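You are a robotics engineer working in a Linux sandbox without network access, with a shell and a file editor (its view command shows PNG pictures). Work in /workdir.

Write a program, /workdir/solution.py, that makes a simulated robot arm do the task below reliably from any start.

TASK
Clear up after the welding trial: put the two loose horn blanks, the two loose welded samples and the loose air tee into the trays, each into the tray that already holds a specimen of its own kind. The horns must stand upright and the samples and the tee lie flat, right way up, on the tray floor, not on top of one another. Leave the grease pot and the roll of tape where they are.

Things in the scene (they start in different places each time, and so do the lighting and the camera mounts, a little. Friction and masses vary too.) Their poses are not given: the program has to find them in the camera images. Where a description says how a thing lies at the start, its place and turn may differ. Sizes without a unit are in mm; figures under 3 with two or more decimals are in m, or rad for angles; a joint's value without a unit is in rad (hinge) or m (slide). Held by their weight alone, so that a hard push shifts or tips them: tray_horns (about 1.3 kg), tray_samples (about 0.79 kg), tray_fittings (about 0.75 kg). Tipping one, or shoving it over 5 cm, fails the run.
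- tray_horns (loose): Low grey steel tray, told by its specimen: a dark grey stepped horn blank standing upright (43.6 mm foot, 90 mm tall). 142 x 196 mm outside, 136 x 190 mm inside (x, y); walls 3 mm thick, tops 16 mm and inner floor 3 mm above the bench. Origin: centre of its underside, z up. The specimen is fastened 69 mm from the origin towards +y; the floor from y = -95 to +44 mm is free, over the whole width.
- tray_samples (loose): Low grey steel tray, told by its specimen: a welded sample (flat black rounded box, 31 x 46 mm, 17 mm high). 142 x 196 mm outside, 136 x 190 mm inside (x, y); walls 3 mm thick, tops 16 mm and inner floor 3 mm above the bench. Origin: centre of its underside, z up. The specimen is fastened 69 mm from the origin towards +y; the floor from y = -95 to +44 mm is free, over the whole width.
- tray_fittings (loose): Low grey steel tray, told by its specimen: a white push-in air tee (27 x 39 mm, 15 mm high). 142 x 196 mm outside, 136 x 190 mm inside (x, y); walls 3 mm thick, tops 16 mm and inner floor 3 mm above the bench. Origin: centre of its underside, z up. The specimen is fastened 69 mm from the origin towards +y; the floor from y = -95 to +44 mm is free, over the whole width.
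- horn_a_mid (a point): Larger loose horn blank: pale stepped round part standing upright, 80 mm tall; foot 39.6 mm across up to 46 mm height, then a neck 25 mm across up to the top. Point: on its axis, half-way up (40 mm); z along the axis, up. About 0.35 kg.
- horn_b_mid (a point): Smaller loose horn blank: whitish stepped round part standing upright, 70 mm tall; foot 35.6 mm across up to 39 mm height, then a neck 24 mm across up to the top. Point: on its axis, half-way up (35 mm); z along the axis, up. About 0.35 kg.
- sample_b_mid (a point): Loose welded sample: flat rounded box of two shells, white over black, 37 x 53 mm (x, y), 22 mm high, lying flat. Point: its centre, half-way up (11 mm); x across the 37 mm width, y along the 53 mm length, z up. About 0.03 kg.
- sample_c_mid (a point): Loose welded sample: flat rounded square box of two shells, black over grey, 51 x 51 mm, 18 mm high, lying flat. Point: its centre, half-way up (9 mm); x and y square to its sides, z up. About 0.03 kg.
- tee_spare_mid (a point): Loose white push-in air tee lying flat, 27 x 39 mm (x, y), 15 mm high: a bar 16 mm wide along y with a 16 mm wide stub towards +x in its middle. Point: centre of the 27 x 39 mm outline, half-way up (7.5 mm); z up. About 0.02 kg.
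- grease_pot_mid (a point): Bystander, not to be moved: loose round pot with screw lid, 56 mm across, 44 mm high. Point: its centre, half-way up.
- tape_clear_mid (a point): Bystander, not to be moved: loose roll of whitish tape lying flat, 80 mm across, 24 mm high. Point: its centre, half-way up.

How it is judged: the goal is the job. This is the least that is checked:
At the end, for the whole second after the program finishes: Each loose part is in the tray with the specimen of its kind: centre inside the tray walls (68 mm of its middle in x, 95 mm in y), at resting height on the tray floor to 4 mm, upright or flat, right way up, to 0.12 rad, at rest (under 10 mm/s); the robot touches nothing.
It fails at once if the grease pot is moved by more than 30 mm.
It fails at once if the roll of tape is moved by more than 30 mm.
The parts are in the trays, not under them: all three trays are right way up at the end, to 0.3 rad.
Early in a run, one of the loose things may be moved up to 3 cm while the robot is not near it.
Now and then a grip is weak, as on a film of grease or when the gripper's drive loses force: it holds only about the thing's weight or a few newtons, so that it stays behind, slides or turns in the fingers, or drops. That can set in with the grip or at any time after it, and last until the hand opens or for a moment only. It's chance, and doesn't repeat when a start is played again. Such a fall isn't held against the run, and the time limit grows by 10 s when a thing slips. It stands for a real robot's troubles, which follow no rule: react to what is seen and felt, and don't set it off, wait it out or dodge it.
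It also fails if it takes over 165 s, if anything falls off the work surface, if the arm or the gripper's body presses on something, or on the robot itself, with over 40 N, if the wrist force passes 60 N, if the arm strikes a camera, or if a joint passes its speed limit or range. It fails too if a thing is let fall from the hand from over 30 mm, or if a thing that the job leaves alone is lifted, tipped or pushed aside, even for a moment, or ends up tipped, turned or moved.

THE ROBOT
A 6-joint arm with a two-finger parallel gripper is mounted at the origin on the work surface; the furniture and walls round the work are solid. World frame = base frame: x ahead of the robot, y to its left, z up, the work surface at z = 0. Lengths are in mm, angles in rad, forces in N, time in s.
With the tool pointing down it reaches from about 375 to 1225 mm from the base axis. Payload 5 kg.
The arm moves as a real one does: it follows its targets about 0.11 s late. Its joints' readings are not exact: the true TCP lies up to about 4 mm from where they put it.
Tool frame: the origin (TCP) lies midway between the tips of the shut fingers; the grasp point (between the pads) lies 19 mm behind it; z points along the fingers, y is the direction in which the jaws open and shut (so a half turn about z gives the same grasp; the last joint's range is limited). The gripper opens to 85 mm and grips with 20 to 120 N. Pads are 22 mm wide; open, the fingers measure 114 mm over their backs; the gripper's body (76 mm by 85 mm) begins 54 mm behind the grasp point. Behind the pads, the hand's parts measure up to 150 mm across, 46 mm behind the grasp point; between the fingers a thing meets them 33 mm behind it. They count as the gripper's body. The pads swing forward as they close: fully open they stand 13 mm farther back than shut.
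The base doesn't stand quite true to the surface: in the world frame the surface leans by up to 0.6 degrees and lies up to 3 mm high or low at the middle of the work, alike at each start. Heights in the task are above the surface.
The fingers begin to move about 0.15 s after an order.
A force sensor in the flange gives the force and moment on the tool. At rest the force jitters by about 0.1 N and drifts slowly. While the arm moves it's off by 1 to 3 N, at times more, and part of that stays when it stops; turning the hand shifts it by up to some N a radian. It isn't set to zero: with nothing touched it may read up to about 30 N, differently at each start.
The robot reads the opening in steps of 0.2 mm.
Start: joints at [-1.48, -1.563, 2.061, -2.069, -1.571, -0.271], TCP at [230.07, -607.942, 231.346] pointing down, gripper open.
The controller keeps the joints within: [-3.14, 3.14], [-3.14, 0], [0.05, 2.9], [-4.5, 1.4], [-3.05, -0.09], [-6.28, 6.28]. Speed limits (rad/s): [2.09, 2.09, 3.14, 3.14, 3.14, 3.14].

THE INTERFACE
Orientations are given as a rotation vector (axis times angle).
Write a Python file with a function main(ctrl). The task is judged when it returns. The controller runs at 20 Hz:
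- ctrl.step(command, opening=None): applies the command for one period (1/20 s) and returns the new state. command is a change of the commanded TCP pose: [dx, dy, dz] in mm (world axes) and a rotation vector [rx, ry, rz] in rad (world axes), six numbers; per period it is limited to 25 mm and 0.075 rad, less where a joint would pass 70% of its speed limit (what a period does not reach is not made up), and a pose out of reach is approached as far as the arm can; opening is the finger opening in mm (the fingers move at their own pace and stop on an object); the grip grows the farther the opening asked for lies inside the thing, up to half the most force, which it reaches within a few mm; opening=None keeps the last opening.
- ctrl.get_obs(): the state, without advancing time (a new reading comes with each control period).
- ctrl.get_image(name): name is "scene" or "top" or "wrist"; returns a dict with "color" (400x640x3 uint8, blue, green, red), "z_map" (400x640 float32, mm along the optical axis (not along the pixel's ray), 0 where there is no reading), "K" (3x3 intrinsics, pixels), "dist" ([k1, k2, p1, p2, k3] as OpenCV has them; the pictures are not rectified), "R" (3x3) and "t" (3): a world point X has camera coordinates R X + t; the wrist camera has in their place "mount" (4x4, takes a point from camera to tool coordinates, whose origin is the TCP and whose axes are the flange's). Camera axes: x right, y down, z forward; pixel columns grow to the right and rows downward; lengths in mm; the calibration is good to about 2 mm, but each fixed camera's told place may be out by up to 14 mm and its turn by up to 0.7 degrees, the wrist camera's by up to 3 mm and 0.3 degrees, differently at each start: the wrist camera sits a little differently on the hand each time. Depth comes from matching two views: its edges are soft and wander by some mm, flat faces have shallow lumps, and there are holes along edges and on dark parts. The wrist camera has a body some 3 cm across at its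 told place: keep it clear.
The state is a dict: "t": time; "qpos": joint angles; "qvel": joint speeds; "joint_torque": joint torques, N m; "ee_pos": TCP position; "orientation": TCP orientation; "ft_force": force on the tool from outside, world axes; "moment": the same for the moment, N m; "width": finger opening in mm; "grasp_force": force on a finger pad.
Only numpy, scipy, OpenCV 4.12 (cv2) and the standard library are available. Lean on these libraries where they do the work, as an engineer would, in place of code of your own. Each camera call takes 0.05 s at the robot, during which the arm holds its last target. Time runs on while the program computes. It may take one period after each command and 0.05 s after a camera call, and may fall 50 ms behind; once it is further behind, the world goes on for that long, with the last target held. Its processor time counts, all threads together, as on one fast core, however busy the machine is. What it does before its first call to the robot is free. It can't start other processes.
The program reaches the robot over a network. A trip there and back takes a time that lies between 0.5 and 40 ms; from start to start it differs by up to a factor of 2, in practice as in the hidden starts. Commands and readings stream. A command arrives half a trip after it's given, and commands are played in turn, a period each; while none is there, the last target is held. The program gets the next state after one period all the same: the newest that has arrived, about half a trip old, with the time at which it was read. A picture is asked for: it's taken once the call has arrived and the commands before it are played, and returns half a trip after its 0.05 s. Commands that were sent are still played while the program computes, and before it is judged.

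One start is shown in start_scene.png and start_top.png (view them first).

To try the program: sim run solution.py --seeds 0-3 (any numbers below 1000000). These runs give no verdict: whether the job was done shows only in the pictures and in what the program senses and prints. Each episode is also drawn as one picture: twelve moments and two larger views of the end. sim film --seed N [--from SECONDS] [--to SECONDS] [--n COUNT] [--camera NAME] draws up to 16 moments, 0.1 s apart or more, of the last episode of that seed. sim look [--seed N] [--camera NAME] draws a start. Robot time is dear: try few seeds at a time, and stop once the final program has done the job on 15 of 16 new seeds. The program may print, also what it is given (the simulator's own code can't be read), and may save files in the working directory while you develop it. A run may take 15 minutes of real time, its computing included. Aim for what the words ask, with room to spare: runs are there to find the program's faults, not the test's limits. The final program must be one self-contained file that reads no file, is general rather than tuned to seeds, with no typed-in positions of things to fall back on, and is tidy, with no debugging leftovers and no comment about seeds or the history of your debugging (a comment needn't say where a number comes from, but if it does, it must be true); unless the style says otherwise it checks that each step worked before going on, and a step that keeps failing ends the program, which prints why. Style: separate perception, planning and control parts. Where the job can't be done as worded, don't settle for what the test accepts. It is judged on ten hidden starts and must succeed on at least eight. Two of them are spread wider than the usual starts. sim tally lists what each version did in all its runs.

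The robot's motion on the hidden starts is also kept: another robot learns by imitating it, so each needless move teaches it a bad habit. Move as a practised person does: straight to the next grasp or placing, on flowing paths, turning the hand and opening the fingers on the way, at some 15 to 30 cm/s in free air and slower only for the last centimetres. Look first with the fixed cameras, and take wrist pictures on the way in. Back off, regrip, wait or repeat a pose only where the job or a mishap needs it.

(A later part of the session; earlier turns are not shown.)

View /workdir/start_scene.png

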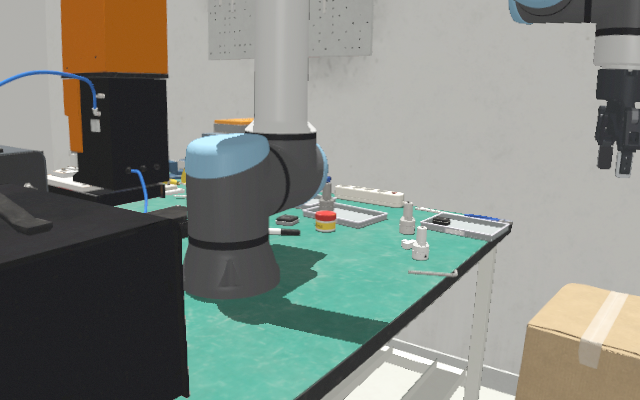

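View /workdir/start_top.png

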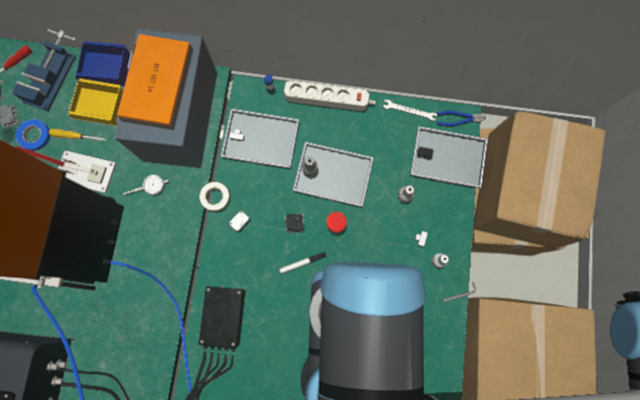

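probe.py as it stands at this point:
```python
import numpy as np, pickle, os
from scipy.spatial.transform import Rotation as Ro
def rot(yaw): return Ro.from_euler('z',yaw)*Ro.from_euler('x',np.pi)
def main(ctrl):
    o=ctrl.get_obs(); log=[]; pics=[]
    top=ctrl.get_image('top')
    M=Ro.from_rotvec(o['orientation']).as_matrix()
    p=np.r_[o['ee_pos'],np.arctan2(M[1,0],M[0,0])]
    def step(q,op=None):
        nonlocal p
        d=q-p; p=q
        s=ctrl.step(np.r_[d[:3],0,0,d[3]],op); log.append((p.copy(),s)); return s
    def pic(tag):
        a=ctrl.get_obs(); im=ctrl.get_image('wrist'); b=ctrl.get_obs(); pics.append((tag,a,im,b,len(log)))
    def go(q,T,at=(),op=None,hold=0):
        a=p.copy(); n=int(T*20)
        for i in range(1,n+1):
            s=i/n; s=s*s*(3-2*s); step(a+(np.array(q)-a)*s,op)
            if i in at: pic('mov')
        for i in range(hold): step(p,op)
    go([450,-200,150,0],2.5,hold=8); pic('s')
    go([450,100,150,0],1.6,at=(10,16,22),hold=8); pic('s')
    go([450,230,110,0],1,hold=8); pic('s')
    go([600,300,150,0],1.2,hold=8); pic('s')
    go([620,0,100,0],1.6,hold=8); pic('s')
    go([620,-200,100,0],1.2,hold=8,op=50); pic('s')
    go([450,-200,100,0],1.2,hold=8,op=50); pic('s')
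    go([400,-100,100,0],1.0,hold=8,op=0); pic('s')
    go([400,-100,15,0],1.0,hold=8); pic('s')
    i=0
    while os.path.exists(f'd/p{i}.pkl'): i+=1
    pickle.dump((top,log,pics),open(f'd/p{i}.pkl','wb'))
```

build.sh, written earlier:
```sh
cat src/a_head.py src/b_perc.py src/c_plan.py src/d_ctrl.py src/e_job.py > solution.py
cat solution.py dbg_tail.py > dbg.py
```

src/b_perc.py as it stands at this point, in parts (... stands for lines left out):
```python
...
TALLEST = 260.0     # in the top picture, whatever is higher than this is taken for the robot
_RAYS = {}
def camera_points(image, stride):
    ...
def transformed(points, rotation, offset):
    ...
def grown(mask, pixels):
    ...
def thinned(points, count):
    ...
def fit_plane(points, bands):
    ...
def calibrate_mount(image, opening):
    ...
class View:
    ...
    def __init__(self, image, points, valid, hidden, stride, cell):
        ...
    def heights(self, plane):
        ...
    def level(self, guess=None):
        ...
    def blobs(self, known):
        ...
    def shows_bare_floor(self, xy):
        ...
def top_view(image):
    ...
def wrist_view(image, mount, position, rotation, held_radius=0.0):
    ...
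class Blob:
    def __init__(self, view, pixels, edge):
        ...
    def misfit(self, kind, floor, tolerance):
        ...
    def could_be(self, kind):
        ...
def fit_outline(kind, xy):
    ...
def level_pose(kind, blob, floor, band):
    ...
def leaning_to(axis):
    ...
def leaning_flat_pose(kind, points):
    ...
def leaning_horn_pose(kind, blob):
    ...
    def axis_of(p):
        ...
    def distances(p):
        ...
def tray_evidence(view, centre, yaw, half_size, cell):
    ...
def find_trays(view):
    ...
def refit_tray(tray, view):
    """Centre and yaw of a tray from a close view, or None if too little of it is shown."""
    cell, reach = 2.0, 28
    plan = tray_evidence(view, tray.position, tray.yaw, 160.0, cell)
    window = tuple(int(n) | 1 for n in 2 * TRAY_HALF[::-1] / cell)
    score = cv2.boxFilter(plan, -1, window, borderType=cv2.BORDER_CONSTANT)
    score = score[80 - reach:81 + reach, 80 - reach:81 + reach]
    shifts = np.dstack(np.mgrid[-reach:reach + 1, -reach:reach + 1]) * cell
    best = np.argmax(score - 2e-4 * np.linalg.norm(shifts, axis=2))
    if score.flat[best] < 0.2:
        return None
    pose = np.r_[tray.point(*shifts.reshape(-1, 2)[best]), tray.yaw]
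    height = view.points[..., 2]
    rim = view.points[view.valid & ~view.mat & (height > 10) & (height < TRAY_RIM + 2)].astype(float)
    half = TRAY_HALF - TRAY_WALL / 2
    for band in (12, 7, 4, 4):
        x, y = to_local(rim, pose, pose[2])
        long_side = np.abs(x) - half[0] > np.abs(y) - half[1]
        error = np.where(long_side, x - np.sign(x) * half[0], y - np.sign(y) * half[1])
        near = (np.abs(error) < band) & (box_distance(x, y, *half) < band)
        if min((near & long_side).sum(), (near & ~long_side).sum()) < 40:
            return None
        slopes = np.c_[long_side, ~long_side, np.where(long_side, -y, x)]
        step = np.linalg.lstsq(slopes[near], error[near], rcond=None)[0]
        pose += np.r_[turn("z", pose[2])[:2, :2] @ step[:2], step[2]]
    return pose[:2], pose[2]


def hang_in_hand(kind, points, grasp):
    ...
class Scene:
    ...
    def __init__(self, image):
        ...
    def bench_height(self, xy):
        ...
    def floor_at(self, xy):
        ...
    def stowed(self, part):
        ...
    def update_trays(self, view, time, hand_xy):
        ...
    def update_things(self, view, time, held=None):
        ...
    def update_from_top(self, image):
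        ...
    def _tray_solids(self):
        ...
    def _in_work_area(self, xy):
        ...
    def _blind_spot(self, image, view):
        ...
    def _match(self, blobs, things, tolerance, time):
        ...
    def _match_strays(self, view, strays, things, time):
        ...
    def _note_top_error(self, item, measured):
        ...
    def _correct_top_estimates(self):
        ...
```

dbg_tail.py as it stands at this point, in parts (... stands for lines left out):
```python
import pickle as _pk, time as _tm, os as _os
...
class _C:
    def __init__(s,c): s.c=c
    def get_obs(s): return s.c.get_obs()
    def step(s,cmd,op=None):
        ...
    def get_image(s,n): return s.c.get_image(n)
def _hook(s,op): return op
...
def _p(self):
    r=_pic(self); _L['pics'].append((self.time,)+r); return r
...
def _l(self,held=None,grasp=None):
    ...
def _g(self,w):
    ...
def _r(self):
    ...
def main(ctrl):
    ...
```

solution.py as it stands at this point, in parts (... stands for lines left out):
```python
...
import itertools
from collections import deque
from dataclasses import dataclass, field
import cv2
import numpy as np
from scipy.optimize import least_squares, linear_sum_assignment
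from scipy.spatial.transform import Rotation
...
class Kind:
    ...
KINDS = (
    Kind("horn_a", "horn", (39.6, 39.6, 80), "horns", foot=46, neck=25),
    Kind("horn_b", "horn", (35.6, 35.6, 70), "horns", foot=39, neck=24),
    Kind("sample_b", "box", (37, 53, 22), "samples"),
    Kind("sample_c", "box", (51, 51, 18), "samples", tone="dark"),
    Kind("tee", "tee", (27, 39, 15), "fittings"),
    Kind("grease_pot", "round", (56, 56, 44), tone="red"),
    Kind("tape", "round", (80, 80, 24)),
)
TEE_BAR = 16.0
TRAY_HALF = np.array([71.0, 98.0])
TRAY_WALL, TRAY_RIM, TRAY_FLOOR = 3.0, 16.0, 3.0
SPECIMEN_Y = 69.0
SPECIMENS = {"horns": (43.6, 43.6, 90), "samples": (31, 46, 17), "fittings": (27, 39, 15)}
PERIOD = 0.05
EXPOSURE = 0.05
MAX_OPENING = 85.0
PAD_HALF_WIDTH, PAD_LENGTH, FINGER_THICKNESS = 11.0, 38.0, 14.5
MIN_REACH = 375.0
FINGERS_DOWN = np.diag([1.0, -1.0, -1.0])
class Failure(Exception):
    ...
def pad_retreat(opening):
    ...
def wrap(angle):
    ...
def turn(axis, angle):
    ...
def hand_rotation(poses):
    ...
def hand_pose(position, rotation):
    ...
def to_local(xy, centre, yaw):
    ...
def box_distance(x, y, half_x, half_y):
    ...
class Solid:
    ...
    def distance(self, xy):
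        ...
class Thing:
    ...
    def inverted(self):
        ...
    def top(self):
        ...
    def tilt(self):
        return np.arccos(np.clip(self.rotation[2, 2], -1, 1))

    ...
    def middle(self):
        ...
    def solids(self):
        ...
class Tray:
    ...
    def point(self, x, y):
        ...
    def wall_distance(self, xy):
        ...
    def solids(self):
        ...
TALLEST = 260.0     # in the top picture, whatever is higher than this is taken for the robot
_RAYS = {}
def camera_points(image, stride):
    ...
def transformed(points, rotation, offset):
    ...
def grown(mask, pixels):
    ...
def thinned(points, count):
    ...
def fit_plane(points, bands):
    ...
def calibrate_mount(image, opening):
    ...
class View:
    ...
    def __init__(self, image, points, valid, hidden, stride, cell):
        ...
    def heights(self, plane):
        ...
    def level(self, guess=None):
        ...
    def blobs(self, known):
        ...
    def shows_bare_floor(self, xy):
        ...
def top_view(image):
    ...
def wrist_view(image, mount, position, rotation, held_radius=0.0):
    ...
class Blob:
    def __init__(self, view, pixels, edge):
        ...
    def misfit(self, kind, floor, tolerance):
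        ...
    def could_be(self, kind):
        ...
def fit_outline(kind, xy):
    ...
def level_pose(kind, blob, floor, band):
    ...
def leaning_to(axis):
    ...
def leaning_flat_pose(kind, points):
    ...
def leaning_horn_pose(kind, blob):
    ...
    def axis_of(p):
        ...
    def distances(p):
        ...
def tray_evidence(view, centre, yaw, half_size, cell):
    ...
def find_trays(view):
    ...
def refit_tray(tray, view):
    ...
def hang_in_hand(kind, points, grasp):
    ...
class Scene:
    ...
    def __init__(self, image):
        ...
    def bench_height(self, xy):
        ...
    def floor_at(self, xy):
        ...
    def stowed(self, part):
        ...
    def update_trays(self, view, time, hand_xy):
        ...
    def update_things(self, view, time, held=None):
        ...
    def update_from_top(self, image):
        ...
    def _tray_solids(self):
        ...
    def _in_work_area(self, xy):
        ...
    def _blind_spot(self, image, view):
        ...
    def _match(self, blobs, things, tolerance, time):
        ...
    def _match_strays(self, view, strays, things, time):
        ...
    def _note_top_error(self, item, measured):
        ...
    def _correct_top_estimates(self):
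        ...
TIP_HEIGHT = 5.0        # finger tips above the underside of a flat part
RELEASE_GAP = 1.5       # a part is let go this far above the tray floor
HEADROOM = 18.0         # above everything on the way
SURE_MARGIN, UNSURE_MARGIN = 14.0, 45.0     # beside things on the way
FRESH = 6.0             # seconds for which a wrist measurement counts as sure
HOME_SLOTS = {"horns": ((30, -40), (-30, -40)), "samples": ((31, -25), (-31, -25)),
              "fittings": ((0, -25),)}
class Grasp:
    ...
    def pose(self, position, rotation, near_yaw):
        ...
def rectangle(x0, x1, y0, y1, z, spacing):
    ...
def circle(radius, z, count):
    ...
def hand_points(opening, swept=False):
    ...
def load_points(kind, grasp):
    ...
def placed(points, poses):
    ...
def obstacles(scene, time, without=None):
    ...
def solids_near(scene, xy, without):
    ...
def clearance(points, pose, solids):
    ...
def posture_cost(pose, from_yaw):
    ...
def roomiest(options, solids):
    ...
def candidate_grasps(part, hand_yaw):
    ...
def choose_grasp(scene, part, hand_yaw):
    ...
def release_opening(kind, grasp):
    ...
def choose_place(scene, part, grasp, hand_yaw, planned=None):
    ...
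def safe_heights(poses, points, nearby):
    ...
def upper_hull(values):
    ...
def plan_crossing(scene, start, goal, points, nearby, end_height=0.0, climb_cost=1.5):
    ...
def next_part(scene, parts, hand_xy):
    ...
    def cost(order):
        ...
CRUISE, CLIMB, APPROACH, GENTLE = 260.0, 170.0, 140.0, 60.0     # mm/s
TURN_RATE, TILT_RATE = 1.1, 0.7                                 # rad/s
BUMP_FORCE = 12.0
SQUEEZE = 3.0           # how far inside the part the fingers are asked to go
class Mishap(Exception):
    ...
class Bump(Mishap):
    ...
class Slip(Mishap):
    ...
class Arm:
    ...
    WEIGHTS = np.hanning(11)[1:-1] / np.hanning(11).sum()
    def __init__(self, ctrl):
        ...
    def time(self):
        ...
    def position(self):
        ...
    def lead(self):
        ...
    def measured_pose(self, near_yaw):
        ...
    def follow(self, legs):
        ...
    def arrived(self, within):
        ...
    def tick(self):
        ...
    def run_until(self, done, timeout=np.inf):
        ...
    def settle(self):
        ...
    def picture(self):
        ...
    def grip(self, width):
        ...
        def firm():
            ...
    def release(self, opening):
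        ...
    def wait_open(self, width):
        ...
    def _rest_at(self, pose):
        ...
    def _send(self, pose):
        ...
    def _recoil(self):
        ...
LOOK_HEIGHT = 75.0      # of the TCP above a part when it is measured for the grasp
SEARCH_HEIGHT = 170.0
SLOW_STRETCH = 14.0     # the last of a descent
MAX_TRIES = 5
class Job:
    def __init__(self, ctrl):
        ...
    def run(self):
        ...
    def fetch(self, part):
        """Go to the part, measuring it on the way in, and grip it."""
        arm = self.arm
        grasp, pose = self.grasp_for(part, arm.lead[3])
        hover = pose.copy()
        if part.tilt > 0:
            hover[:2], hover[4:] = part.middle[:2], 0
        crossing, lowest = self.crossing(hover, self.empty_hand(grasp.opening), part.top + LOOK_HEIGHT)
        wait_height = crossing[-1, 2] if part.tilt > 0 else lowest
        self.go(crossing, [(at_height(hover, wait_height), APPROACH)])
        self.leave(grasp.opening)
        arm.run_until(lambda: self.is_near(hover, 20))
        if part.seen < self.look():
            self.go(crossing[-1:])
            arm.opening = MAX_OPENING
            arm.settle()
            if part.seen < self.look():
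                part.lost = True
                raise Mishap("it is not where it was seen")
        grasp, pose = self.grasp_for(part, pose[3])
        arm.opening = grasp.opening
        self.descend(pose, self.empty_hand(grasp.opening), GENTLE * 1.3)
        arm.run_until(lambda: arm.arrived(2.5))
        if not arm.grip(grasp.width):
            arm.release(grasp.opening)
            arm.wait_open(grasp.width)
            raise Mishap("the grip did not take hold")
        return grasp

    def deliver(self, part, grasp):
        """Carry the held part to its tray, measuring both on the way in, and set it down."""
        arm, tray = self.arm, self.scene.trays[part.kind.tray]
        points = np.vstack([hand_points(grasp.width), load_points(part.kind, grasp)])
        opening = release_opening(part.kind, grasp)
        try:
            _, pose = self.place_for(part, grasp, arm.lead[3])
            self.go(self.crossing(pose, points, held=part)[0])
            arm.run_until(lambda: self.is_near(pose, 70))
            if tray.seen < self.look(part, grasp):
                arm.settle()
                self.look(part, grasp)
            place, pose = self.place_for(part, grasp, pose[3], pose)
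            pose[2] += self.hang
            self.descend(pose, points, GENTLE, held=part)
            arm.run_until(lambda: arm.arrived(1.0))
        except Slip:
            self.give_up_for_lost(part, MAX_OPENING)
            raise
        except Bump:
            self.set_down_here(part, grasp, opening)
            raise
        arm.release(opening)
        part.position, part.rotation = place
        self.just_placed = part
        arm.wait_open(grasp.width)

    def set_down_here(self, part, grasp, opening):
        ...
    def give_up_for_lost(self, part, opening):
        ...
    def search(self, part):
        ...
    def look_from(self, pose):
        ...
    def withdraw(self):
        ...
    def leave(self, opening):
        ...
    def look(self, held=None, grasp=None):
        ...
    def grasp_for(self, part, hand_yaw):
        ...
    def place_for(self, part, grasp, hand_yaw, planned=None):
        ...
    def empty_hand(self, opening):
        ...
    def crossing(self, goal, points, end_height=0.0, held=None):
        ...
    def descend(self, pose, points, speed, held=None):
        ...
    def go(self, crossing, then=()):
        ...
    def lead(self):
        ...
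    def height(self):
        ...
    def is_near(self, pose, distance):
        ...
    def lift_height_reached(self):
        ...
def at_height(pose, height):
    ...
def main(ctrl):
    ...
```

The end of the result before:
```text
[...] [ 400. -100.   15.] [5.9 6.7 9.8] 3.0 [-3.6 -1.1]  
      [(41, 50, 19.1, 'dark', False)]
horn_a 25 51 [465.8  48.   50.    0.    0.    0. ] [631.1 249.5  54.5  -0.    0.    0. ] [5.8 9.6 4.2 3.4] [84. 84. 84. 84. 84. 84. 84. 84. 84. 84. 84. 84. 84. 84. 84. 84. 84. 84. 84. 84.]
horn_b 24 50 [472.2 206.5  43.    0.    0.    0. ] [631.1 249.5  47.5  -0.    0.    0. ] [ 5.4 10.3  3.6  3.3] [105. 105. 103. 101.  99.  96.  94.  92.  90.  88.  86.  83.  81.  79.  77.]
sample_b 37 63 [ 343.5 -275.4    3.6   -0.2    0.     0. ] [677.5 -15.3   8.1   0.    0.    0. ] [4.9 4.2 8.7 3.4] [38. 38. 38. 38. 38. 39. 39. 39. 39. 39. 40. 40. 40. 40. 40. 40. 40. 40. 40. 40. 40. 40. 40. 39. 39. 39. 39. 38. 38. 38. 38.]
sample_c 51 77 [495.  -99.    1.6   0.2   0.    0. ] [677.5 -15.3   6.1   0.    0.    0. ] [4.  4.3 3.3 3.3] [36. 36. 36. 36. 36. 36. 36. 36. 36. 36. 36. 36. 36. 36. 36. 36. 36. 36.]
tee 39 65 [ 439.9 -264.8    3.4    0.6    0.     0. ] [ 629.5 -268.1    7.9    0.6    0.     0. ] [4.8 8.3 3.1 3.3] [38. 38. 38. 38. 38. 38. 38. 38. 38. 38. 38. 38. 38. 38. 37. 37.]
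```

```bash
cd /workdir; sed -i 's/(height < TRAY_RIM + 2)\]/(height < TRAY_RIM + 3)]/' src/b_perc.py; sh build.sh; sim run dbg.py --seeds 0
```

```text
seed 0: stopped at 54.49 s: the program stopped with an error, or used up its computing time (54.49 s, 0.21 s of it while the program computed)
  peaks (forces smoothed over 0.04 s; joint_speed as a share of its limit): {'wrist_N': 2.09, 'joint_speed': 0.45}
  printed:
     2.13 look [ 344.1 -274.5   82.7]   bench 4.0 sample_b [ 342.1 -277.     0. ]; tee [ 442.2 -262.2    0. ]  
     3.19 look [ 344.8 -272.6  101. ]   bench 4.1 sample_b [ 342.2 -276.6    0. ]; tee [ 442.4 -261.7    0. ]  
    3.3 s, sample_b: it is not where it was seen
     3.90 look [ 342.4 -276.7  170.9]   bench 4.2 sample_b [ 341.1 -276.8    0. ]; tee [ 442.2 -261.6    0. ]  
     4.06 look [ 342.2 -276.7  173.8]   bench 4.4 sample_b [ 341.5 -276.3    0. ]; tee [ 441.9 -261.5    0. ]  
     5.03 look [ 341.1 -276.8  101.4]   bench 4.2 sample_b [ 341.4 -277.     0. ]; tee [ 442.5 -261.9    0. ]  
    5.1 s, sample_b: it is not where it was seen
     5.74 look [ 341.6 -277.2  171.1]   bench 5.3 sample_b [ 341.  -276.9    0. ]; tee [ 442.  -261.5    0. ]  
     6.75 look [ 438.  -262.1   90. ]   bench 4.8 sample_c [ 494.3 -100.4    0. ]; tee [ 443.4 -262.     0. ]  
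     7.71 look [ 442.  -261.5   94.8]   bench 4.8 tee [ 442.6 -261.4    0. ]  
    7.8 s, tee: it is not where it was seen
     8.47 look [ 442.8 -261.6  172.8]   bench 4.8 sample_b [ 343.3 -277.9    0. ]; sample_c [494.6 -99.8   0. ] tilt 0.00; tee [ 443.9 -262.     0. ]  
     8.63 look [ 442.7 -261.5  174.6]   bench 5.2 sample_b [ 342.9 -277.9    0. ]; sample_c [ 494.5 -100.4    0. ] tilt 0.00; tee [ 443.5 -262.2    0. ]  
     9.65 look [ 443.9 -262.    95.2]   bench 4.8 tee [ 443.4 -262.2    0. ]  
    9.8 s, tee: it is not where it was seen
     10.37 look [ 443.6 -262.4  170.1]   bench 6.0 sample_b [ 343.6 -277.8    0. ]; sample_c [ 494.8 -100.4    0. ] tilt 0.00; tee [ 443.6 -261.9    0. ]  
     11.72 look [ 493.3 -104.8  100.6]   bench 4.0 horn_a [466.1  42.8   0. ]; sample_c [495.6 -97.5   0. ] tilt 0.00  
     12.33 look [ 494.8 -100.4   97. ]   bench 4.0 horn_a [465.8  43.4   0. ]; sample_c [495.9 -97.4   0. ]  
    12.4 s, sample_c: it is not where it was seen
     13.04 look [496.1 -97.7 169.9]   bench 3.9 horn_a [465.7  44.    0. ]; sample_c [495.  -96.9   0. ] tilt 0.00  
     13.21 look [496.  -97.5 173.6]   bench 4.4 horn_a [465.1  43.5   0. ]; sample_c [495.2 -97.8   0. ]  
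     14.18 look [495.  -96.9  97.4]   bench 3.9 horn_a [465.9  43.2   0. ]; sample_c [495.8 -97.2   0. ] tilt 0.00  
    14.3 s, sample_c: it is not where it was seen
     14.88 look [496.1 -97.4 170. ]   bench 3.9 horn_a [465.4  44.    0. ]; sample_c [495.5 -97.3   0. ]  
     15.89 look [465.9  41.8 143.3]   bench 2.7 horn_a [465.3  46.5   0. ]; horn_b [469.1 200.8   0. ]; sample_c [496.2 -95.7   0. ]  
     16.90 look [465.4  44.  157.7]   bench 2.9 horn_a [465.4  47.4   0. ]; horn_b [469.4 200.4   0. ]; sample_c [496.  -96.4   0. ]; grease_pot [405.4 248.6   0. ]  
    17.0 s, horn_a: it is not where it was seen
     17.36 look [465.4  46.6 169.3]   bench 2.9 horn_a [465.4  47.5   0. ]; horn_b [469.5 201.3   0. ]; sample_c [495.8 -95.6   0. ]; grease_pot [405.2 248.5   0. ]  
     17.52 look [465.5  47.3 172.3]   bench 3.2 horn_a [465.1  47.4   0. ]; horn_b [469.2 201.3   0. ]; sample_c [495.8 -95.1   0. ]; grease_pot [405.  248.3   0. ]  
     18.14 look [465.4  47.5 158.2]   bench 2.9 horn_a [465.5  47.    0. ]; horn_b [469.3 201.1   0. ]; sample_c [495.8 -95.5   0. ]; grease_pot [405.1 248.6   0. ]  
    18.2 s, horn_a: it is not where it was seen
     18.60 look [465.5  47.1 169.6]   bench 2.9 horn_a [465.3  47.2   0. ]; horn_b [469.2 200.8   0. ]; sample_c [495.9 -95.9   0. ]; grease_pot [404.9 248.7   0. ]  
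     19.66 look [469.2 199.1 131.5]   bench 1.7 horn_a [465.5  48.7   0. ]; horn_b [469.4 204.4   0. ] Thorns [603.4 290.9] -0.099 
     20.67 look [469.2 200.8 146.7]   bench 1.8 horn_a [466.   49.7   0. ]; horn_b [469.7 205.2   0. ]; tape [467.5 402.1   0. ] Thorns [603.4 291.2] -0.098 
    20.8 s, horn_b: it is not where it was seen
     21.18 look [469.7 204.6 168.2]   bench 2.5 horn_a [465.7  49.8   0. ]; horn_b [469.6 205.3   0. ]; tape [467.6 402.6   0. ] Thorns [603.4 291.4] -0.096 
     21.35 look [469.8 205.2 171.4]   bench 2.1 horn_a [465.5  49.8   0. ]; horn_b [469.8 205.2   0. ]; tape [467.5 402.5   0. ] Thorns [603.3 291.4] -0.097 
     22.07 look [469.6 205.3 147.1]   bench 1.8 horn_a [465.8  49.8   0. ]; horn_b [470.  205.1   0. ]; tape [467.3 402.1   0. ] Thorns [603.5 291.3] -0.098 
    22.2 s, horn_b: it is not where it was seen
     22.57 look [470.1 205.2 168.2]   bench 1.8 horn_a [465.9  49.6   0. ]; horn_b [469.7 205.4   0. ]; tape [467.5 402.4   0. ] Thorns [603.4 291.3] -0.098 
     22.73 look [470.1 205.2 171.4]   bench 1.8 horn_a [465.8  50.    0. ]; horn_b [469.9 205.4   0. ]; tape [467.3 402.5   0. ] Thorns [603.4 291.2] -0.097 
     23.44 look [469.6 205.4 146.8]   bench 1.8 horn_a [465.8  49.8   0. ]; horn_b [469.7 204.9   0. ]; tape [467.3 402.    0. ] Thorns [603.5 291.2] -0.098 
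    23.5 s, horn_b: it is not where it was seen
     23.96 look [469.9 205.  168.2]   bench 2.5 horn_a [466.   49.8   0. ]; horn_b [469.5 205.4   0. ]; tape [467.4 402.4   0. ] Thorns [603.5 291.3] -0.099 
     24.12 look [469.8 204.9 171.4]   bench 2.1 horn_a [465.7  49.8   0. ]; horn_b [469.7 205.    0. ]; tape [467.4 402.5   0. ] Thorns [603.4 291.3] -0.097 
     24.84 look [469.5 205.4 147.1]   bench 1.8 horn_a [466.   49.3   0. ]; horn_b [469.9 205.3   0. ]; tape [467.4 402.1   0. ] Thorns [603.5 291.3] -0.098 
    24.9 s, horn_b: it is not where it was seen
     25.35 look [470.  205.3 168.2]   bench 1.8 horn_a [465.9  49.6   0. ]; horn_b [469.6 205.1   0. ]; tape [467.4 402.5   0. ] Thorns [603.4 291.3] -0.097 
     26.96 look [495.7 -91.7  87.1]   bench 3.8 horn_a [465.5  43.8   0. ]; sample_c [495.7 -97.1   0. ]  
     27.92 look [496.  -95.9  96.8]   bench 3.9 horn_a [465.5  43.2   0. ]; sample_c [496.  -97.3   0. ]  
    28.0 s, sample_c: it is not where it was seen
     28.63 look [496.3 -97.4 170. ]   bench 5.1 horn_a [465.5  43.6   0. ]; sample_c [495.2 -97.2   0. ] tilt 0.00  
     28.80 look [496.1 -97.4 173.6]   bench 4.4 horn_a [465.1  43.9   0. ]; sample_c [495.3 -97.4   0. ] tilt 0.00  
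     29.76 look [495.2 -97.2  97.4]   bench 4.0 horn_a [466.1  43.1   0. ]; sample_c [495.4 -97.2   0. ]  
    29.9 s, sample_c: it is not where it was seen
     30.47 look [495.7 -97.4 170. ]   bench 3.9 horn_a [465.5  43.8   0. ]; sample_c [495.3 -97.2   0. ] tilt 0.00  
     31.62 look [ 441.6 -260.9   85.1]   bench 4.7 tee [ 442.6 -261.7    0. ]  
     32.63 look [ 440.4 -264.4   94.8]   bench 4.8 tee [ 442.3 -262.6    0. ]  
    32.7 s, tee: it is not where it was seen
     33.40 look [ 442.4 -262.8  172.9]   bench 5.7 tee [ 441.9 -261.7    0. ]  
     33.57 look [ 442.3 -262.7  174.6]   bench 5.2 tee [ 441.9 -262.     0. ]  
     34.58 look [ 439.1 -264.5   95.2]   bench 4.8 tee [ 442.6 -262.4    0. ]  
    34.7 s, tee: it is not where it was seen
     35.28 look [ 442.7 -262.8  169.9]   bench 4.8 tee [ 442.3 -262.5    0. ]  
     36.39 look [ 349.8 -276.8  101.5]   bench 4.2 sample_b [ 342.6 -276.7    0. ]; tee [ 442.1 -261.9    0. ]  
     37.31 look [ 343.6 -277.8  101.2]   bench 4.2 sample_b [ 341.6 -277.     0. ]; tee [ 442.4 -262.2    0. ]  
    37.4 s, sample_b: it is not where it was seen
     38.02 look [ 341.8 -277.3  171.1]   bench 5.3 sample_b [ 341.6 -276.8    0. ]; tee [ 441.8 -261.5    0. ]  
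     38.19 look [ 341.7 -277.1  173.9]   bench 4.7 sample_b [ 340.8 -276.6    0. ]; tee [ 442.  -261.9    0. ]  
     39.15 look [ 341.6 -276.7  101.7]   bench 4.2 sample_b [ 341.9 -276.9    0. ]; tee [ 442.7 -262.     0. ]  
    39.2 s, sample_b: it is not where it was seen
     39.86 look [ 342.  -277.2  171.1]   bench 4.2 sample_b [ 341.4 -276.4    0. ]; tee [ 442.2 -261.9    0. ]  
     41.62 look [464.5  40.9 145. ]   bench 2.8 horn_a [465.3  45.5   0. ]; horn_b [469.5 200.1   0. ]; sample_c [495.3 -96.9   0. ]; grease_pot [404.8 247.8   0. ]  
     42.63 look [465.6  43.8 157.8]   bench 2.9 horn_a [465.7  46.8   0. ]; horn_b [469.7 200.9   0. ]; sample_c [496. -96.   0.] tilt 0.00; grease_pot [405.3 248.2   0. ]  
    42.7 s, horn_a: it is not where it was seen
     43.10 look [465.7  46.1 169.4]   bench 3.4 horn_a [465.8  47.    0. ]; horn_b [469.5 200.8   0. ]; sample_c [496. -96.   0.] tilt 0.00; grease_pot [405.6 248.6   0. ]  
     44.16 look [495.3 -92.9  98.9]   bench 4.0 horn_a [465.5  43.7   0. ]; sample_c [495.7 -97.2   0. ]; tee [ 444.1 -260.8    0. ]  
     44.72 look [496. -96.  97.]   bench 3.9 horn_a [465.7  43.3   0. ]; sample_c [495.7 -97.6   0. ]  
    44.8 s, sample_c: it is not where it was seen
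     45.42 look [496.  -97.7 169.9]   bench 3.9Traceback (most recent call last):
      File "/workdir/dbg.py", line 1404, in main
        _pk.dump(_L,open(f'd/r{i}.pkl','wb')); print('saved',i)
        ~~~~~~~~^^^^^^^^^^^^^^^^^^^^^^^^^^^^^
    OSError: [Errno 27] File too large
     horn_a [465.1  43.9   0. ]; sample_c [495.4 -97.4   0. ] tilt 0.00  
     46.58 look [ 441.9 -259.9   84.4]   bench 4.7 tee [ 442.3 -262.1    0. ]  
     47.60 look [ 440.8 -263.    94.8]   bench 4.8 tee [ 442.5 -262.1    0. ]  
    47.7 s, tee: it is not where it was seen
     48.37 look [ 442.7 -262.3  172.9]   bench 5.7 tee [ 441.7 -261.8    0. ]  
     49.48 look [ 347.1 -275.7  101.3]   bench 4.2 sample_b [ 342.4 -276.3    0. ]; tee [ 442.3 -261.9    0. ]  
     50.43 look [ 341.4 -276.4  101.2]   bench 4.2 sample_b [ 341.8 -277.1    0. ]; tee [ 442.4 -261.8    0. ]  
    50.5 s, sample_b: it is not where it was seen
     51.14 look [ 341.9 -277.4  171. ]   bench 4.2 sample_b [ 341.1 -276.8    0. ]; tee [ 442.1 -261.4    0. ]  
     52.91 look [464.1  41.1 144.9]   bench 2.2 horn_a [465.7  46.3   0. ]; horn_b [469.5 201.6   0. ]; sample_c [495.8 -95.4   0. ]; grease_pot [405.9 249.    0. ]  
     53.92 look [465.1  43.9 157.2]   bench 2.9 horn_a [465.5  46.3   0. ]; horn_b [469.9 200.9   0. ]; sample_c [495.8 -96.1   0. ] tilt 0.00; grease_pot [405.4 248.4   0. ]  
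    54.0 s, horn_a: it is not where it was seen
     54.39 look [465.5  45.7 169.2]   bench 3.4 horn_a [465.6  46.8   0. ]; horn_b [469.6 201.    0. ]; sample_c [495.9 -96.1   0. ]; grease_pot [404.9 248.3   0. ]  
    horn_a [-113.5 -256.7]; horn_b [-124.4 -102.8]; sample_b [-331.1 -253.8]; sample_c [-161.2  -87.3]; tee [-192.4  -35.2]; shift [-3.1 -3.1]
    Stopped: sample_c is not in its tray after 5 tries.
    gaps []
seed 0 drawn, picture: /workdir/pics/film_15_0.png
1 run
```

```bash
cd /workdir; rm -f d/r*.pkl; cat > ed.py <<'E'
class F:
    def __init__(s,n): s.n='src/'+n; s.s=open(s.n).read()
    def rep(s,a,b,c=1):
        assert s.s.count(a)==c,(s.s.count(a),a)
        s.s=s.s.replace(a,b); open(s.n,'w').write(s.s)
    def between(s,a,b,new):
        i=s.s.index(a); j=s.s.index(b,i); s.s=s.s[:i]+new+s.s[j:]; open(s.n,'w').write(s.s)
E
python3 - <<'E'
from ed import F
f=F('e_job.py')
f.rep("if part.seen < self.look():","if self.look() > part.seen:",3)
f.rep("if tray.seen < self.look(part, grasp):","if self.look(part, grasp) > tray.seen:")
f=F('a_head.py')
f.rep("return np.arccos(np.clip(self.rotation[2, 2], -1, 1))","return np.arctan2(np.hypot(*self.rotation[:2, 2]), self.rotation[2, 2])")
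E
sed -i "s/_L\['pics'\].append((self.time,)+r); return r/_L['pics'].append((self.time,)+r) if len(_L['pics'])<32 else 0; return r/" dbg_tail.py
sh build.sh; wc -l solution.py; sim run dbg.py --seeds 0
```

```text
1355 solution.py
seed 0: ran (24.81 s, 0.2 s of it while the program computed)
  peaks (forces smoothed over 0.04 s; joint_speed as a share of its limit): {'wrist_N': 59.9, 'joint_speed': 0.36}
  printed:
     2.12 look [ 344.1 -274.5   82.7]   bench 4.0 sample_b [ 342.1 -276.9    0. ]; tee [ 442.1 -261.9    0. ]  
    3.5 s, sample_b: the hand met something with 57 N
     3.98 look [ 342.1 -277.1   56.8]   bench 3.9   
     4.74 look [ 342.1 -277.   100.9]   bench 4.2 sample_b [ 333.6 -291.8    0. ]; tee [ 441.9 -261.5    0. ]  
    6.9 s, sample_b: the hand met something with 14 N
     7.90 look [ 435.9 -265.2   80.9]   bench 4.3 tee [ 442.3 -262.6    0. ]  
    9.2 s, tee: the hand met something with 27 N
     9.67 look [ 439.2 -265.2   48. ]   bench 6.0   
     10.43 look [ 439.3 -265.2   96. ]   bench 4.8 sample_b [ 385.1 -289.8    0. ]; tee [ 439.3 -263.8    0. ]  
    12.1 s, tee: the hand met something with 29 N
    12.6 s, sample_c: the hand met something with 13 N
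    13.0 s, sample_c: the hand met something with 30 N
    13.5 s, horn_a: the hand met something with 29 N
    13.9 s, horn_a: the hand met something with 29 N
    14.3 s, horn_b: the hand met something with 47 N
     14.74 look [ 441.8 -272.8   49.6]   bench 4.7   LOST
     15.50 look [ 436.5 -266.6   94.6]   bench 4.7 sample_b [ 384.6 -289.3    0. ]; tee [ 435.2 -274.8    0. ]  
    17.1 s, tee: the hand met something with 26 N
    17.6 s, sample_b: the hand met something with 12 N
    18.1 s, sample_c: the hand met something with 30 N
    18.6 s, horn_a: the hand met something with 31 N
    19.0 s, horn_b: the hand met something with 28 N
    19.4 s, tee: the hand met something with 27 N
    19.9 s, sample_b: the hand met something with 26 N
    20.4 s, sample_c: the hand met something with 26 N
    20.8 s, horn_a: the hand met something with 26 N
    21.2 s, horn_b: the hand met something with 25 N
    21.7 s, tee: the hand met something with 24 N
    22.1 s, sample_b: the hand met something with 23 N
    22.6 s, sample_c: the hand met something with 22 N
    23.1 s, horn_a: the hand met something with 21 N
    23.5 s, horn_b: the hand met something with 22 N
    horn_a [-120.5 -257.3]; horn_b [-139.2 -111.8]; sample_b [-289.2 -269.4]; sample_c [-163.6  -91.6]; tee [-198.5  -48.6]; shift [-2.8 -3.7]
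    Stopped: tee is not in its tray after 5 tries.
    gaps []
    saved 0
seed 0 drawn, picture: /workdir/pics/film_16_0.png
1 run
```

```bash
cd /workdir; cat > tr.py <<'E'
import pickle,sys,numpy as np
np.set_printoptions(precision=1,suppress=True,linewidth=200)
L=pickle.load(open(f'd/r{sys.argv[1]}.pkl','rb'))
for c,op,s in L['steps']:
    if float(sys.argv[2])<s['t']<float(sys.argv[3]): print(f"{s['t']:.2f}",c[:3],round(op,1),s['ee_pos'],s['ft_force'],round(s['width'],1),round(s['grasp_force'],1))
E
python3 tr.py 0 1.7 3.9; python3 tr.py 0 8.4 9.6;  python3 tr.py 0 5.7 7.0; sim film --seed 0 --from 2.4 --to 3.9 --n 8 --camera wrist
```

```text
1.72 [ 3.9 11.5 -4.6] 63 [ 315.9 -357.7  131.1] [  2.9  12.9 -21.1] 63.0 0.0
1.77 [ 3.9 11.5 -4.6] 63 [ 319.9 -346.2  126.5] [  1.7  12.8 -21.6] 63.0 0.0
1.82 [ 3.9 11.3 -4.6] 63 [ 323.8 -334.7  121.8] [  1.7  11.5 -21.6] 63.0 0.0
1.87 [ 3.6 10.6 -4.8] 63 [ 327.7 -323.2  117.2] [  2.2  11.3 -20.8] 63.0 0.0
1.92 [ 3.2  9.2 -5.1] 63 [ 331.5 -312.1  112.5] [  2.8  11.4 -20.1] 63.0 0.0
1.97 [ 2.5  7.2 -5.5] 63 [ 335.1 -301.6  107.7] [  2.7  10.9 -20.8] 63.0 0.0
2.02 [ 1.7  5.  -6. ] 63 [ 338.2 -292.4  102.6] [  1.6  11.8 -20.3] 63.0 0.0
2.07 [ 1.   2.8 -6.4] 63 [ 340.6 -285.    97.1] [  1.6  11.2 -21. ] 63.0 0.0
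2.17 [ 0.4  1.2 -6.7] 63 [ 343.4 -275.9   86.3] [  0.5  11.8 -21. ] 63.0 0.0
2.23 [ 0.1  0.3 -6.9] 63 [ 344.1 -274.5   82.7] [  0.4  10.7 -19.3] 63.0 0.0
2.27 [-0.  -0.  -6.9] 63 [ 344.5 -273.7   77.6] [  1.2  11.4 -19.4] 63.0 0.0
2.33 [-0.2 -0.3 -6.6] 63 [ 344.7 -273.2   71.4] [  1.4  11.3 -20.1] 63.0 0.0
2.38 [-0.4 -0.6 -6.3] 63 [ 344.7 -273.1   64.8] [  0.3  10.7 -20.6] 63.0 0.0
2.42 [-0.5 -0.8 -6.1] 63 [ 344.5 -273.2   58.2] [  1.2  10.9 -21. ] 63.0 0.0
2.48 [-0.5 -0.9 -5.8] 63 [ 344.2 -273.7   51.8] [  0.8  10.9 -21. ] 63.0 0.0
2.52 [-0.5 -0.8 -5.7] 63 [ 343.8 -274.3   45.7] [  0.4  10.5 -20.3] 63.0 0.0
2.58 [-0.4 -0.6 -5.5] 63 [ 343.3 -275.1   39.8] [  0.8  10.3 -20.2] 63.0 0.0
2.62 [-0.2 -0.3 -5.1] 63 [ 342.8 -275.8   34.1] [  1.1  10.1 -20.9] 63.0 0.0
2.67 [-0.1 -0.1 -4.6] 63 [ 342.5 -276.4   28.6] [  1.2  11.  -21. ] 63.0 0.0
2.73 [ 0.   0.  -3.7] 63 [ 342.3 -276.7   23.5] [  1.2  10.8 -21.9] 63.0 0.0
2.77 [ 0.   0.  -2.7] 63 [ 342.1 -276.8   18.9] [  1.3  11.1 -21.9] 63.0 0.0
2.83 [ 0.   0.  -1.8] 63 [ 342.  -276.8   15.1] [  0.9  10.6 -20.6] 63.0 0.0
2.88 [ 0.  0. -1.] 34.0 [ 342.  -276.8   12.2] [  1.3  10.3 -21.2] 63.0 0.0
2.92 [ 0.   0.  -0.5] 34.0 [ 342.  -276.8   10.2] [  1.9  10.6 -21.2] 63.0 0.0
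2.98 [ 0.   0.  -0.1] 34.0 [ 342.  -276.8    8.9] [  1.3  10.8 -20.7] 63.0 0.0
3.02 [ 0.  0. -0.] 34.0 [ 342.  -276.8    8.2] [  1.3  10.5 -20.9] 58.4 0.0
3.08 [0. 0. 0.] 34.0 [ 342.  -276.9    7.8] [  1.7  10.9 -21. ] 51.1 0.0
3.12 [0. 0. 0.] 34.0 [ 342.  -276.9    7.7] [  1.7  10.9 -21.1] 43.5 0.0
3.17 [0. 0. 0.] 34.0 [ 342.1 -276.9    7.7] [-7.8 24.4 32.7] 36.4 39.1
3.23 [-0.   0.   0.1] 34.0 [ 342.3 -277.3    8. ] [ 0.  12.6 -8.9] 36.0 59.0
3.27 [0. 0. 0.] 34.0 [ 342.3 -277.3    8. ] [  0.7  12.1 -11.9] 36.0 58.8
3.33 [0. 0. 0.] 34.0 [ 342.3 -277.3    8. ] [  1.3  11.2 -13.6] 36.0 59.0
3.38 [0. 0. 0.] 34.0 [ 342.3 -277.3    8. ] [  1.3  11.  -14.1] 36.0 59.0
3.42 [0. 0. 0.] 34.0 [ 342.3 -277.3    8. ] [  1.5  11.  -14.2] 36.0 59.0
3.48 [0. 0. 0.] 34.0 [ 342.2 -277.3    8. ] [  1.5  11.  -14.1] 36.0 59.0
3.52 [0.  0.  0.2] 34.0 [ 342.3 -277.3    8. ] [  1.6  11.  -14.5] 36.0 59.0
3.58 [0.  0.  0.7] 34.0 [ 342.2 -277.3    8. ] [  1.6   9.9 -18.5] 35.7 59.4
3.62 [0.  0.  1.9] 34.0 [ 342.1 -277.1    8.2] [  1.   10.2 -21.8] 35.7 59.7
3.67 [0.  0.  3.4] 34.0 [ 342.  -276.9    8.9] [  0.7  10.6 -21.9] 35.7 59.7
3.73 [ 0.  -0.   5.2] 34.0 [ 342.  -276.8   10.7] [  0.5  10.4 -22.4] 35.7 59.7
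3.77 [ 0.  -0.   6.9] 34.0 [ 341.9 -276.8   13.9] [  1.1   9.9 -22.1] 35.7 59.7
3.83 [ 0.  -0.   8.6] 34.0 [ 341.9 -276.7   18.7] [  1.7  10.4 -22.4] 35.7 59.7
3.88 [ 0.  -0.   9.9] 34.0 [ 341.9 -276.8   25.2] [  1.6  11.1 -22.3] 35.7 59.7
8.45 [ 0.  -0.  -4.1] 65 [ 439.2 -265.    26.1] [ -0.8   6.2 -20.5] 65.0 0.0
8.50 [ 0.   0.  -3.1] 65 [ 439.2 -265.1   21. ] [ -0.    6.5 -21. ] 65.0 0.0
8.55 [ 0.   0.  -2.2] 65 [ 439.2 -265.1   16.7] [ -0.3   6.1 -21.2] 65.0 0.0
8.60 [ 0.   0.  -1.3] 36.0 [ 439.2 -265.1   13.4] [  0.1   5.3 -21.6] 65.0 0.0
8.65 [ 0.   0.  -0.7] 36.0 [ 439.2 -265.1   11.1] [ -0.4   5.2 -21.1] 65.0 0.0
8.70 [ 0.   0.  -0.3] 36.0 [ 439.2 -265.1    9.4] [ -0.4   5.9 -20.7] 65.0 0.0
8.75 [ 0.  0. -0.] 36.0 [ 439.2 -265.1    8.5] [  0.2   6.3 -21.1] 60.4 0.0
8.80 [0. 0. 0.] 36.0 [ 439.2 -265.1    8. ] [  0.1   6.2 -20.8] 53.1 0.0
8.85 [0. 0. 0.] 36.0 [ 439.2 -265.1    7.8] [ -0.2   6.3 -20.8] 45.7 0.0
8.90 [0. 0. 0.] 36.0 [ 439.2 -265.1    7.7] [-3.7 10.7  5.8] 38.2 23.4
8.95 [-0.1  0.1  0. ] 36.0 [ 439.5 -265.4    8. ] [-3.   8.8 -8.5] 37.3 58.4
9.00 [0. 0. 0.] 36.0 [ 439.5 -265.4    8.1] [ -1.6   7.6 -10.8] 37.3 58.5
9.05 [0. 0. 0.] 36.0 [ 439.5 -265.4    8.1] [ -0.8   6.7 -12.8] 37.3 58.5
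9.10 [0. 0. 0.] 36.0 [ 439.5 -265.4    8.1] [ -0.6   6.7 -13.3] 37.3 58.5
9.15 [0. 0. 0.] 36.0 [ 439.5 -265.4    8.1] [ -0.4   6.5 -13.4] 37.3 58.5
9.20 [0. 0. 0.] 36.0 [ 439.5 -265.4    8.1] [ -0.5   6.5 -13.4] 37.3 58.5
9.25 [-0.   0.   0.2] 36.0 [ 439.5 -265.4    8.1] [ -0.4   6.5 -13.5] 37.3 58.5
9.30 [0.  0.  0.7] 36.0 [ 439.5 -265.4    8.1] [  0.5   5.2 -17.6] 37.3 58.3
9.35 [0.  0.  1.9] 36.0 [ 439.3 -265.2    8.2] [  0.1   6.  -21.3] 37.1 58.3
9.40 [ 0.  -0.   3.4] 36.0 [ 439.2 -265.1    9. ] [ -0.6   5.9 -21.5] 37.5 50.0
9.45 [ 0.  -0.   5.3] 36.0 [ 439.1 -265.    10.8] [ -0.3   6.  -21.7] 38.9 6.5
9.50 [ 0.  -0.   7.3] 36.0 [ 439.  -264.9   14. ] [ -0.4   6.3 -22.6] 38.9 1.9
9.55 [ 0.  -0.   9.1] 36.0 [ 439.  -264.9   19. ] [ -0.3   6.1 -22.8] 39.1 1.0
5.74 [-0.4 -0.7 -4.7] 79 [ 335.4 -288.8   55.5] [  0.1   7.  -19.4] 79.0 0.0
5.79 [-0.3 -0.6 -5.2] 79 [ 334.9 -289.7   51.3] [  0.1   6.1 -19.8] 79.0 0.0
5.84 [-0.2 -0.4 -5.7] 79 [ 334.5 -290.5   46.6] [  0.5   6.1 -20.5] 79.0 0.0
5.89 [-0.1 -0.2 -5.9] 79 [ 334.2 -291.1   41.5] [ -0.2   5.3 -19.6] 79.0 0.0
5.94 [-0.  -0.1 -5.7] 79 [ 333.9 -291.5   36.1] [  0.6   6.3 -20.2] 79.0 0.0
5.99 [-0.  -0.  -5.2] 79 [ 333.8 -291.7   30.4] [  0.5   7.3 -20.3] 79.0 0.0
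6.04 [ 0.   0.  -4.3] 79 [ 333.7 -291.8   24.9] [  0.1   6.  -20.3] 79.0 0.0
6.09 [ 0.   0.  -3.4] 79 [ 333.6 -291.8   19.7] [  0.1   6.8 -21.5] 79.0 0.0
6.14 [ 0.   0.  -2.4] 79 [ 333.6 -291.8   15.3] [ -0.5   6.5 -20.6] 79.0 0.0
6.19 [ 0.   0.  -1.5] 79 [ 333.5 -291.7   11.8] [ -0.2   5.6 -20.9] 79.0 0.0
6.24 [ 0.   0.  -0.8] 50.0 [ 333.5 -291.7    9.1] [ -0.8   6.2 -21.3] 79.0 0.0
6.29 [ 0.   0.  -0.3] 50.0 [ 333.5 -291.7    7.3] [ -0.6   6.1 -20.8] 79.0 0.0
6.34 [ 0.   0.  -0.1] 50.0 [ 333.5 -291.7    6.3] [ -0.2   6.6 -20.9] 79.0 0.0
6.39 [0. 0. 0.] 50.0 [ 333.5 -291.7    5.7] [  0.    6.2 -20.7] 74.4 0.0
6.44 [0. 0. 0.] 50.0 [ 333.5 -291.7    5.5] [ -0.3   6.6 -20.5] 67.5 0.0
6.49 [0. 0. 0.] 50.0 [ 333.5 -291.8    5.4] [ -0.2   6.5 -20.4] 60.4 0.0
6.54 [0. 0. 0.] 50.0 [ 333.6 -291.8    5.4] [ -1.3   7.9 -14.6] 53.1 4.6
6.59 [0. 0. 0.] 50.0 [ 333.8 -292.2    5.7] [-2.4  9.9 -7.5] 51.9 60.3
6.64 [ 0.7 -1.3  1. ] 50.0 [ 333.8 -292.2    5.8] [-2.   9.7 -7.4] 51.9 60.3
6.69 [0. 0. 0.] 50.0 [ 333.9 -292.3    5.9] [ -0.3   7.  -21.1] 51.9 62.5
6.74 [0. 0. 0.] 50.0 [ 334.1 -292.7    6.2] [ -0.5   6.7 -20.9] 51.9 62.5
6.79 [0. 0. 0.] 50.0 [ 334.2 -293.     6.3] [ -0.7   6.6 -21. ] 51.9 62.5
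6.84 [0. 0. 0.] 50.0 [ 334.2 -293.     6.4] [ -0.8   6.7 -21.3] 51.9 62.5
6.89 [0. 0. 0.] 50.0 [ 334.2 -293.     6.4] [ -0.7   6.7 -20.9] 51.9 62.5
6.94 [0.  0.  0.2] 50.0 [ 334.2 -293.1    6.4] [ -0.8   6.8 -21.3] 51.9 62.5
6.99 [0.  0.  0.7] 50.0 [ 334.2 -293.1    6.5] [ -0.6   6.9 -21.3] 51.9 62.5
picture: /workdir/pics/part_0_0.png
```

```bash
cd /workdir; cat > ptail.py <<'E'
np.set_printoptions(precision=1,suppress=True,linewidth=220)
BUMP_FORCE=200
def main(ctrl):
    job=Job(ctrl); arm=job.arm
    def grip(w):
        arm.settle(); base=arm.lead.copy()
        for sq,up,two in ((0,0,0),(.6,0,0),(1.2,0,1),(1.2,1,0),(2,1,1),(2,1.5,0)):
            arm.opening=w+16; arm.run_until(lambda:False,.4); arm.follow([(base,50)]); arm.run_until(lambda:False,.6)
            f0=arm.state['ft_force']; rec=[]
            for k in range(13):
                arm.opening=w+1.5 if two and k<3 else w-sq
                if up and k==(1 if two else 0): arm.follow([(base+[0,0,up,0,0,0],8)])
                arm.tick(); s=arm.state; rec.append((s['width'],s['grasp_force'],(s['ft_force']-f0)[2],s['ee_pos'][2]-base[2]))
            r=np.array(rec)[3:].T; print('w',w,'sq',sq,'up',up,'two',two); print('  w',r[0],'g',r[1].round(),'\n  fz',r[2].round(),'z',r[3],flush=True)
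        arm.opening=w+20; arm.run_until(lambda:False,.5)
        return True
    arm.grip=grip
    for i in (2,3,0): job.fetch(job.scene.parts[i])
E
cat solution.py ptail.py > probe.py; sim run probe.py --seeds 0
```

```text
seed 0: ran (42.23 s, 0.18 s of it while the program computed)
  peaks (forces smoothed over 0.04 s; joint_speed as a share of its limit): {'wrist_N': 14.21, 'joint_speed': 0.29}
  printed:
    w 37 sq 0 up 0 two 0
      w [48.4 41.1 37.1 37.1 37.1 37.1 37.1 37.1 37.1 37.1] g [0. 0. 3. 5. 5. 5. 5. 5. 5. 5.] 
      fz [-0. -0.  3.  2.  2.  2.  2.  2.  2.  2.] z [0. 0. 0. 0. 0. 0. 0. 0. 0. 0.]
    w 37 sq 0.6 up 0 two 0
      w [48.4 41.1 36.9 36.9 36.9 36.9 36.9 36.9 36.9 36.9] g [ 0.  0. 16. 18. 18. 18. 18. 18. 18. 18.] 
      fz [ 0. -0. 10.  4.  4.  4.  4.  4.  4.  4.] z [0.  0.  0.  0.1 0.1 0.1 0.1 0.1 0.1 0.1]
    w 37 sq 1.2 up 0 two 1
      w [48.4 41.1 38.6 36.4 36.4 36.4 36.4 36.4 36.4 36.4] g [ 0.  0.  0. 30. 32. 32. 32. 32. 32. 32.] 
      fz [-0. -0.  0. 10.  6.  6.  6.  6.  6.  6.] z [0.  0.  0.  0.1 0.2 0.2 0.2 0.2 0.2 0.2]
    w 37 sq 1.2 up 1 two 0
      w [48.4 41.1 36.4 36.4 36.4 36.4 36.4 36.4 36.4 36.4] g [ 0.  0. 29. 32. 32. 32. 32. 32. 32. 32.] 
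      fz [-0. -0.  5. -0. -0. -0. -0.  0. -0. -0.] z [0.1 0.1 0.3 0.5 0.6 0.7 0.9 0.9 1.  1. ]
    w 37 sq 2 up 1 two 1
      w [48.4 41.1 38.6 36.2 36.  36.  36.  36.  36.  36. ] g [ 0.  0.  0. 47. 51. 51. 51. 51. 51. 51.] 
      fz [-0. -0. -0.  7. -0. -0. -0. -0. -0. -0.] z [0.  0.1 0.1 0.4 0.5 0.6 0.7 0.9 0.9 1. ]
    w 37 sq 2 up 1.5 two 0
      w [48.4 41.1 36.2 36.  36.  36.  36.  36.  36.  36. ] g [ 0.  0. 47. 51. 51. 51. 51. 51. 51. 51.] 
      fz [-0. -0.  8. -1. -1. -0. -0. -0. -0. -0.] z [0.1 0.1 0.4 0.6 0.7 1.  1.2 1.3 1.4 1.5]
    w 51 sq 0 up 0 two 0
      w [62.4 55.1 51.3 51.1 51.1 51.1 51.1 51.1 51.1 51.1] g [0. 0. 7. 8. 8. 8. 8. 8. 8. 8.] 
      fz [0. 0. 8. 4. 4. 4. 4. 4. 4. 4.] z [0.  0.  0.  0.1 0.1 0.1 0.1 0.1 0.1 0.1]
    w 51 sq 0.6 up 0 two 0
      w [62.4 55.1 50.8 50.8 50.8 50.8 50.8 50.8 50.8 50.8] g [ 0.  0. 17. 20. 20. 20. 20. 20. 20. 20.] 
      fz [ 0.  0. 12.  7.  6.  6.  6.  6.  6.  6.] z [0.  0.  0.1 0.2 0.2 0.2 0.2 0.2 0.2 0.2]
    w 51 sq 1.2 up 0 two 1
      w [62.4 55.1 52.6 50.6 50.4 50.4 50.4 50.4 50.4 50.4] g [ 0.  0.  0. 30. 32. 33. 33. 33. 33. 33.] 
      fz [-0.  0.  0. 15.  9.  9.  9.  9.  9.  9.] z [ 0.   0.  -0.   0.2  0.3  0.3  0.3  0.3  0.3  0.3]
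    w 51 sq 1.2 up 1 two 0
      w [62.4 55.1 50.6 50.4 50.4 50.4 50.4 50.4 50.4 50.4] g [ 0.  0. 29. 32. 32. 32. 32. 32. 32. 32.] 
      fz [-0. -0. 11. -1. -1. -0. -0. -0. -0. -0.] z [0.1 0.1 0.4 0.5 0.6 0.7 0.9 0.9 1.  1. ]
    w 51 sq 2 up 1 two 1
      w [62.4 55.1 52.6 50.2 50.  50.  50.  50.  50.  50. ] g [ 0.  0.  0. 46. 50. 50. 50. 50. 50. 50.] 
      fz [-0. -0. -0. 17.  1. -1. -1. -1. -1. -1.] z [0.  0.1 0.1 0.5 0.7 0.7 0.8 0.9 0.9 1. ]
    w 51 sq 2 up 1.5 two 0
      w [62.4 55.1 50.2 50.  50.  50.  50.  50.  50.  50. ] g [ 0.  0. 46. 51. 51. 51. 51. 51. 51. 51.] 
      fz [-0. -0. 19. -0. -1. -0. -1. -1. -1. -0.] z [0.1 0.1 0.5 0.7 0.8 1.  1.2 1.3 1.4 1.5]
    w 25 sq 0 up 0 two 0
      w [36.2 28.9 25.1 25.1 25.1 25.1 25.1 25.1 25.1 25.1] g [0. 0. 0. 0. 0. 0. 0. 0. 0. 0.] 
      fz [-0.  0.  0.  0.  0.  0.  0.  0.  0.  0.] z [0. 0. 0. 0. 0. 0. 0. 0. 0. 0.]
    w 25 sq 0.6 up 0 two 0
      w [36.2 28.9 24.6 24.4 24.4 24.4 24.4 24.4 24.4 24.4] g [0. 0. 1. 1. 1. 1. 1. 1. 1. 1.] 
      fz [-0. -0.  1.  1.  1.  1.  1.  1.  1.  1.] z [0.  0.  0.  0.1 0.1 0.1 0.1 0.1 0.1 0.1]
    w 25 sq 1.2 up 0 two 1
      w [36.2 28.9 26.6 24.  24.  24.  24.  24.  24.  24. ] g [0. 0. 0. 3. 4. 4. 4. 4. 4. 4.] 
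      fz [ 0. -0.  0.  1.  1.  1.  1.  1.  1.  1.] z [0.  0.  0.  0.  0.  0.  0.  0.  0.1 0. ]
    w 25 sq 1.2 up 1 two 0
      w [36.2 28.9 24.  24.  24.  24.  24.  24.  24.  24. ] g [0. 0. 2. 4. 4. 4. 4. 4. 4. 4.] 
      fz [-0. -0. -0. -3. -4. -4. -4. -4. -3. -4.] z [0.1 0.1 0.3 0.4 0.4 0.6 0.7 0.8 0.8 0.8]
    w 25 sq 2 up 1 two 1
      w [36.2 28.9 26.6 23.5 23.3 23.3 23.3 23.3 23.3 23.3] g [ 0.  0.  0. 10. 13. 13. 13. 13. 13. 13.] 
      fz [-0. -0. -0.  2. -3. -3. -4. -4. -4. -4.] z [0.  0.1 0.1 0.3 0.4 0.5 0.6 0.7 0.8 0.8]
    w 25 sq 2 up 1.5 two 0
      w [36.2 28.9 23.5 23.3 23.3 23.3 23.3 23.3 23.3 23.3] g [ 0.  0.  9. 13. 13. 13. 13. 13. 13. 13.] 
      fz [ 0. -0.  1. -4. -4. -3. -4. -4. -4. -4.] z [0.1 0.1 0.3 0.4 0.6 0.8 1.  1.2 1.2 1.3]
seed 0 drawn, picture: /workdir/pics/film_17_0.png
1 run
```

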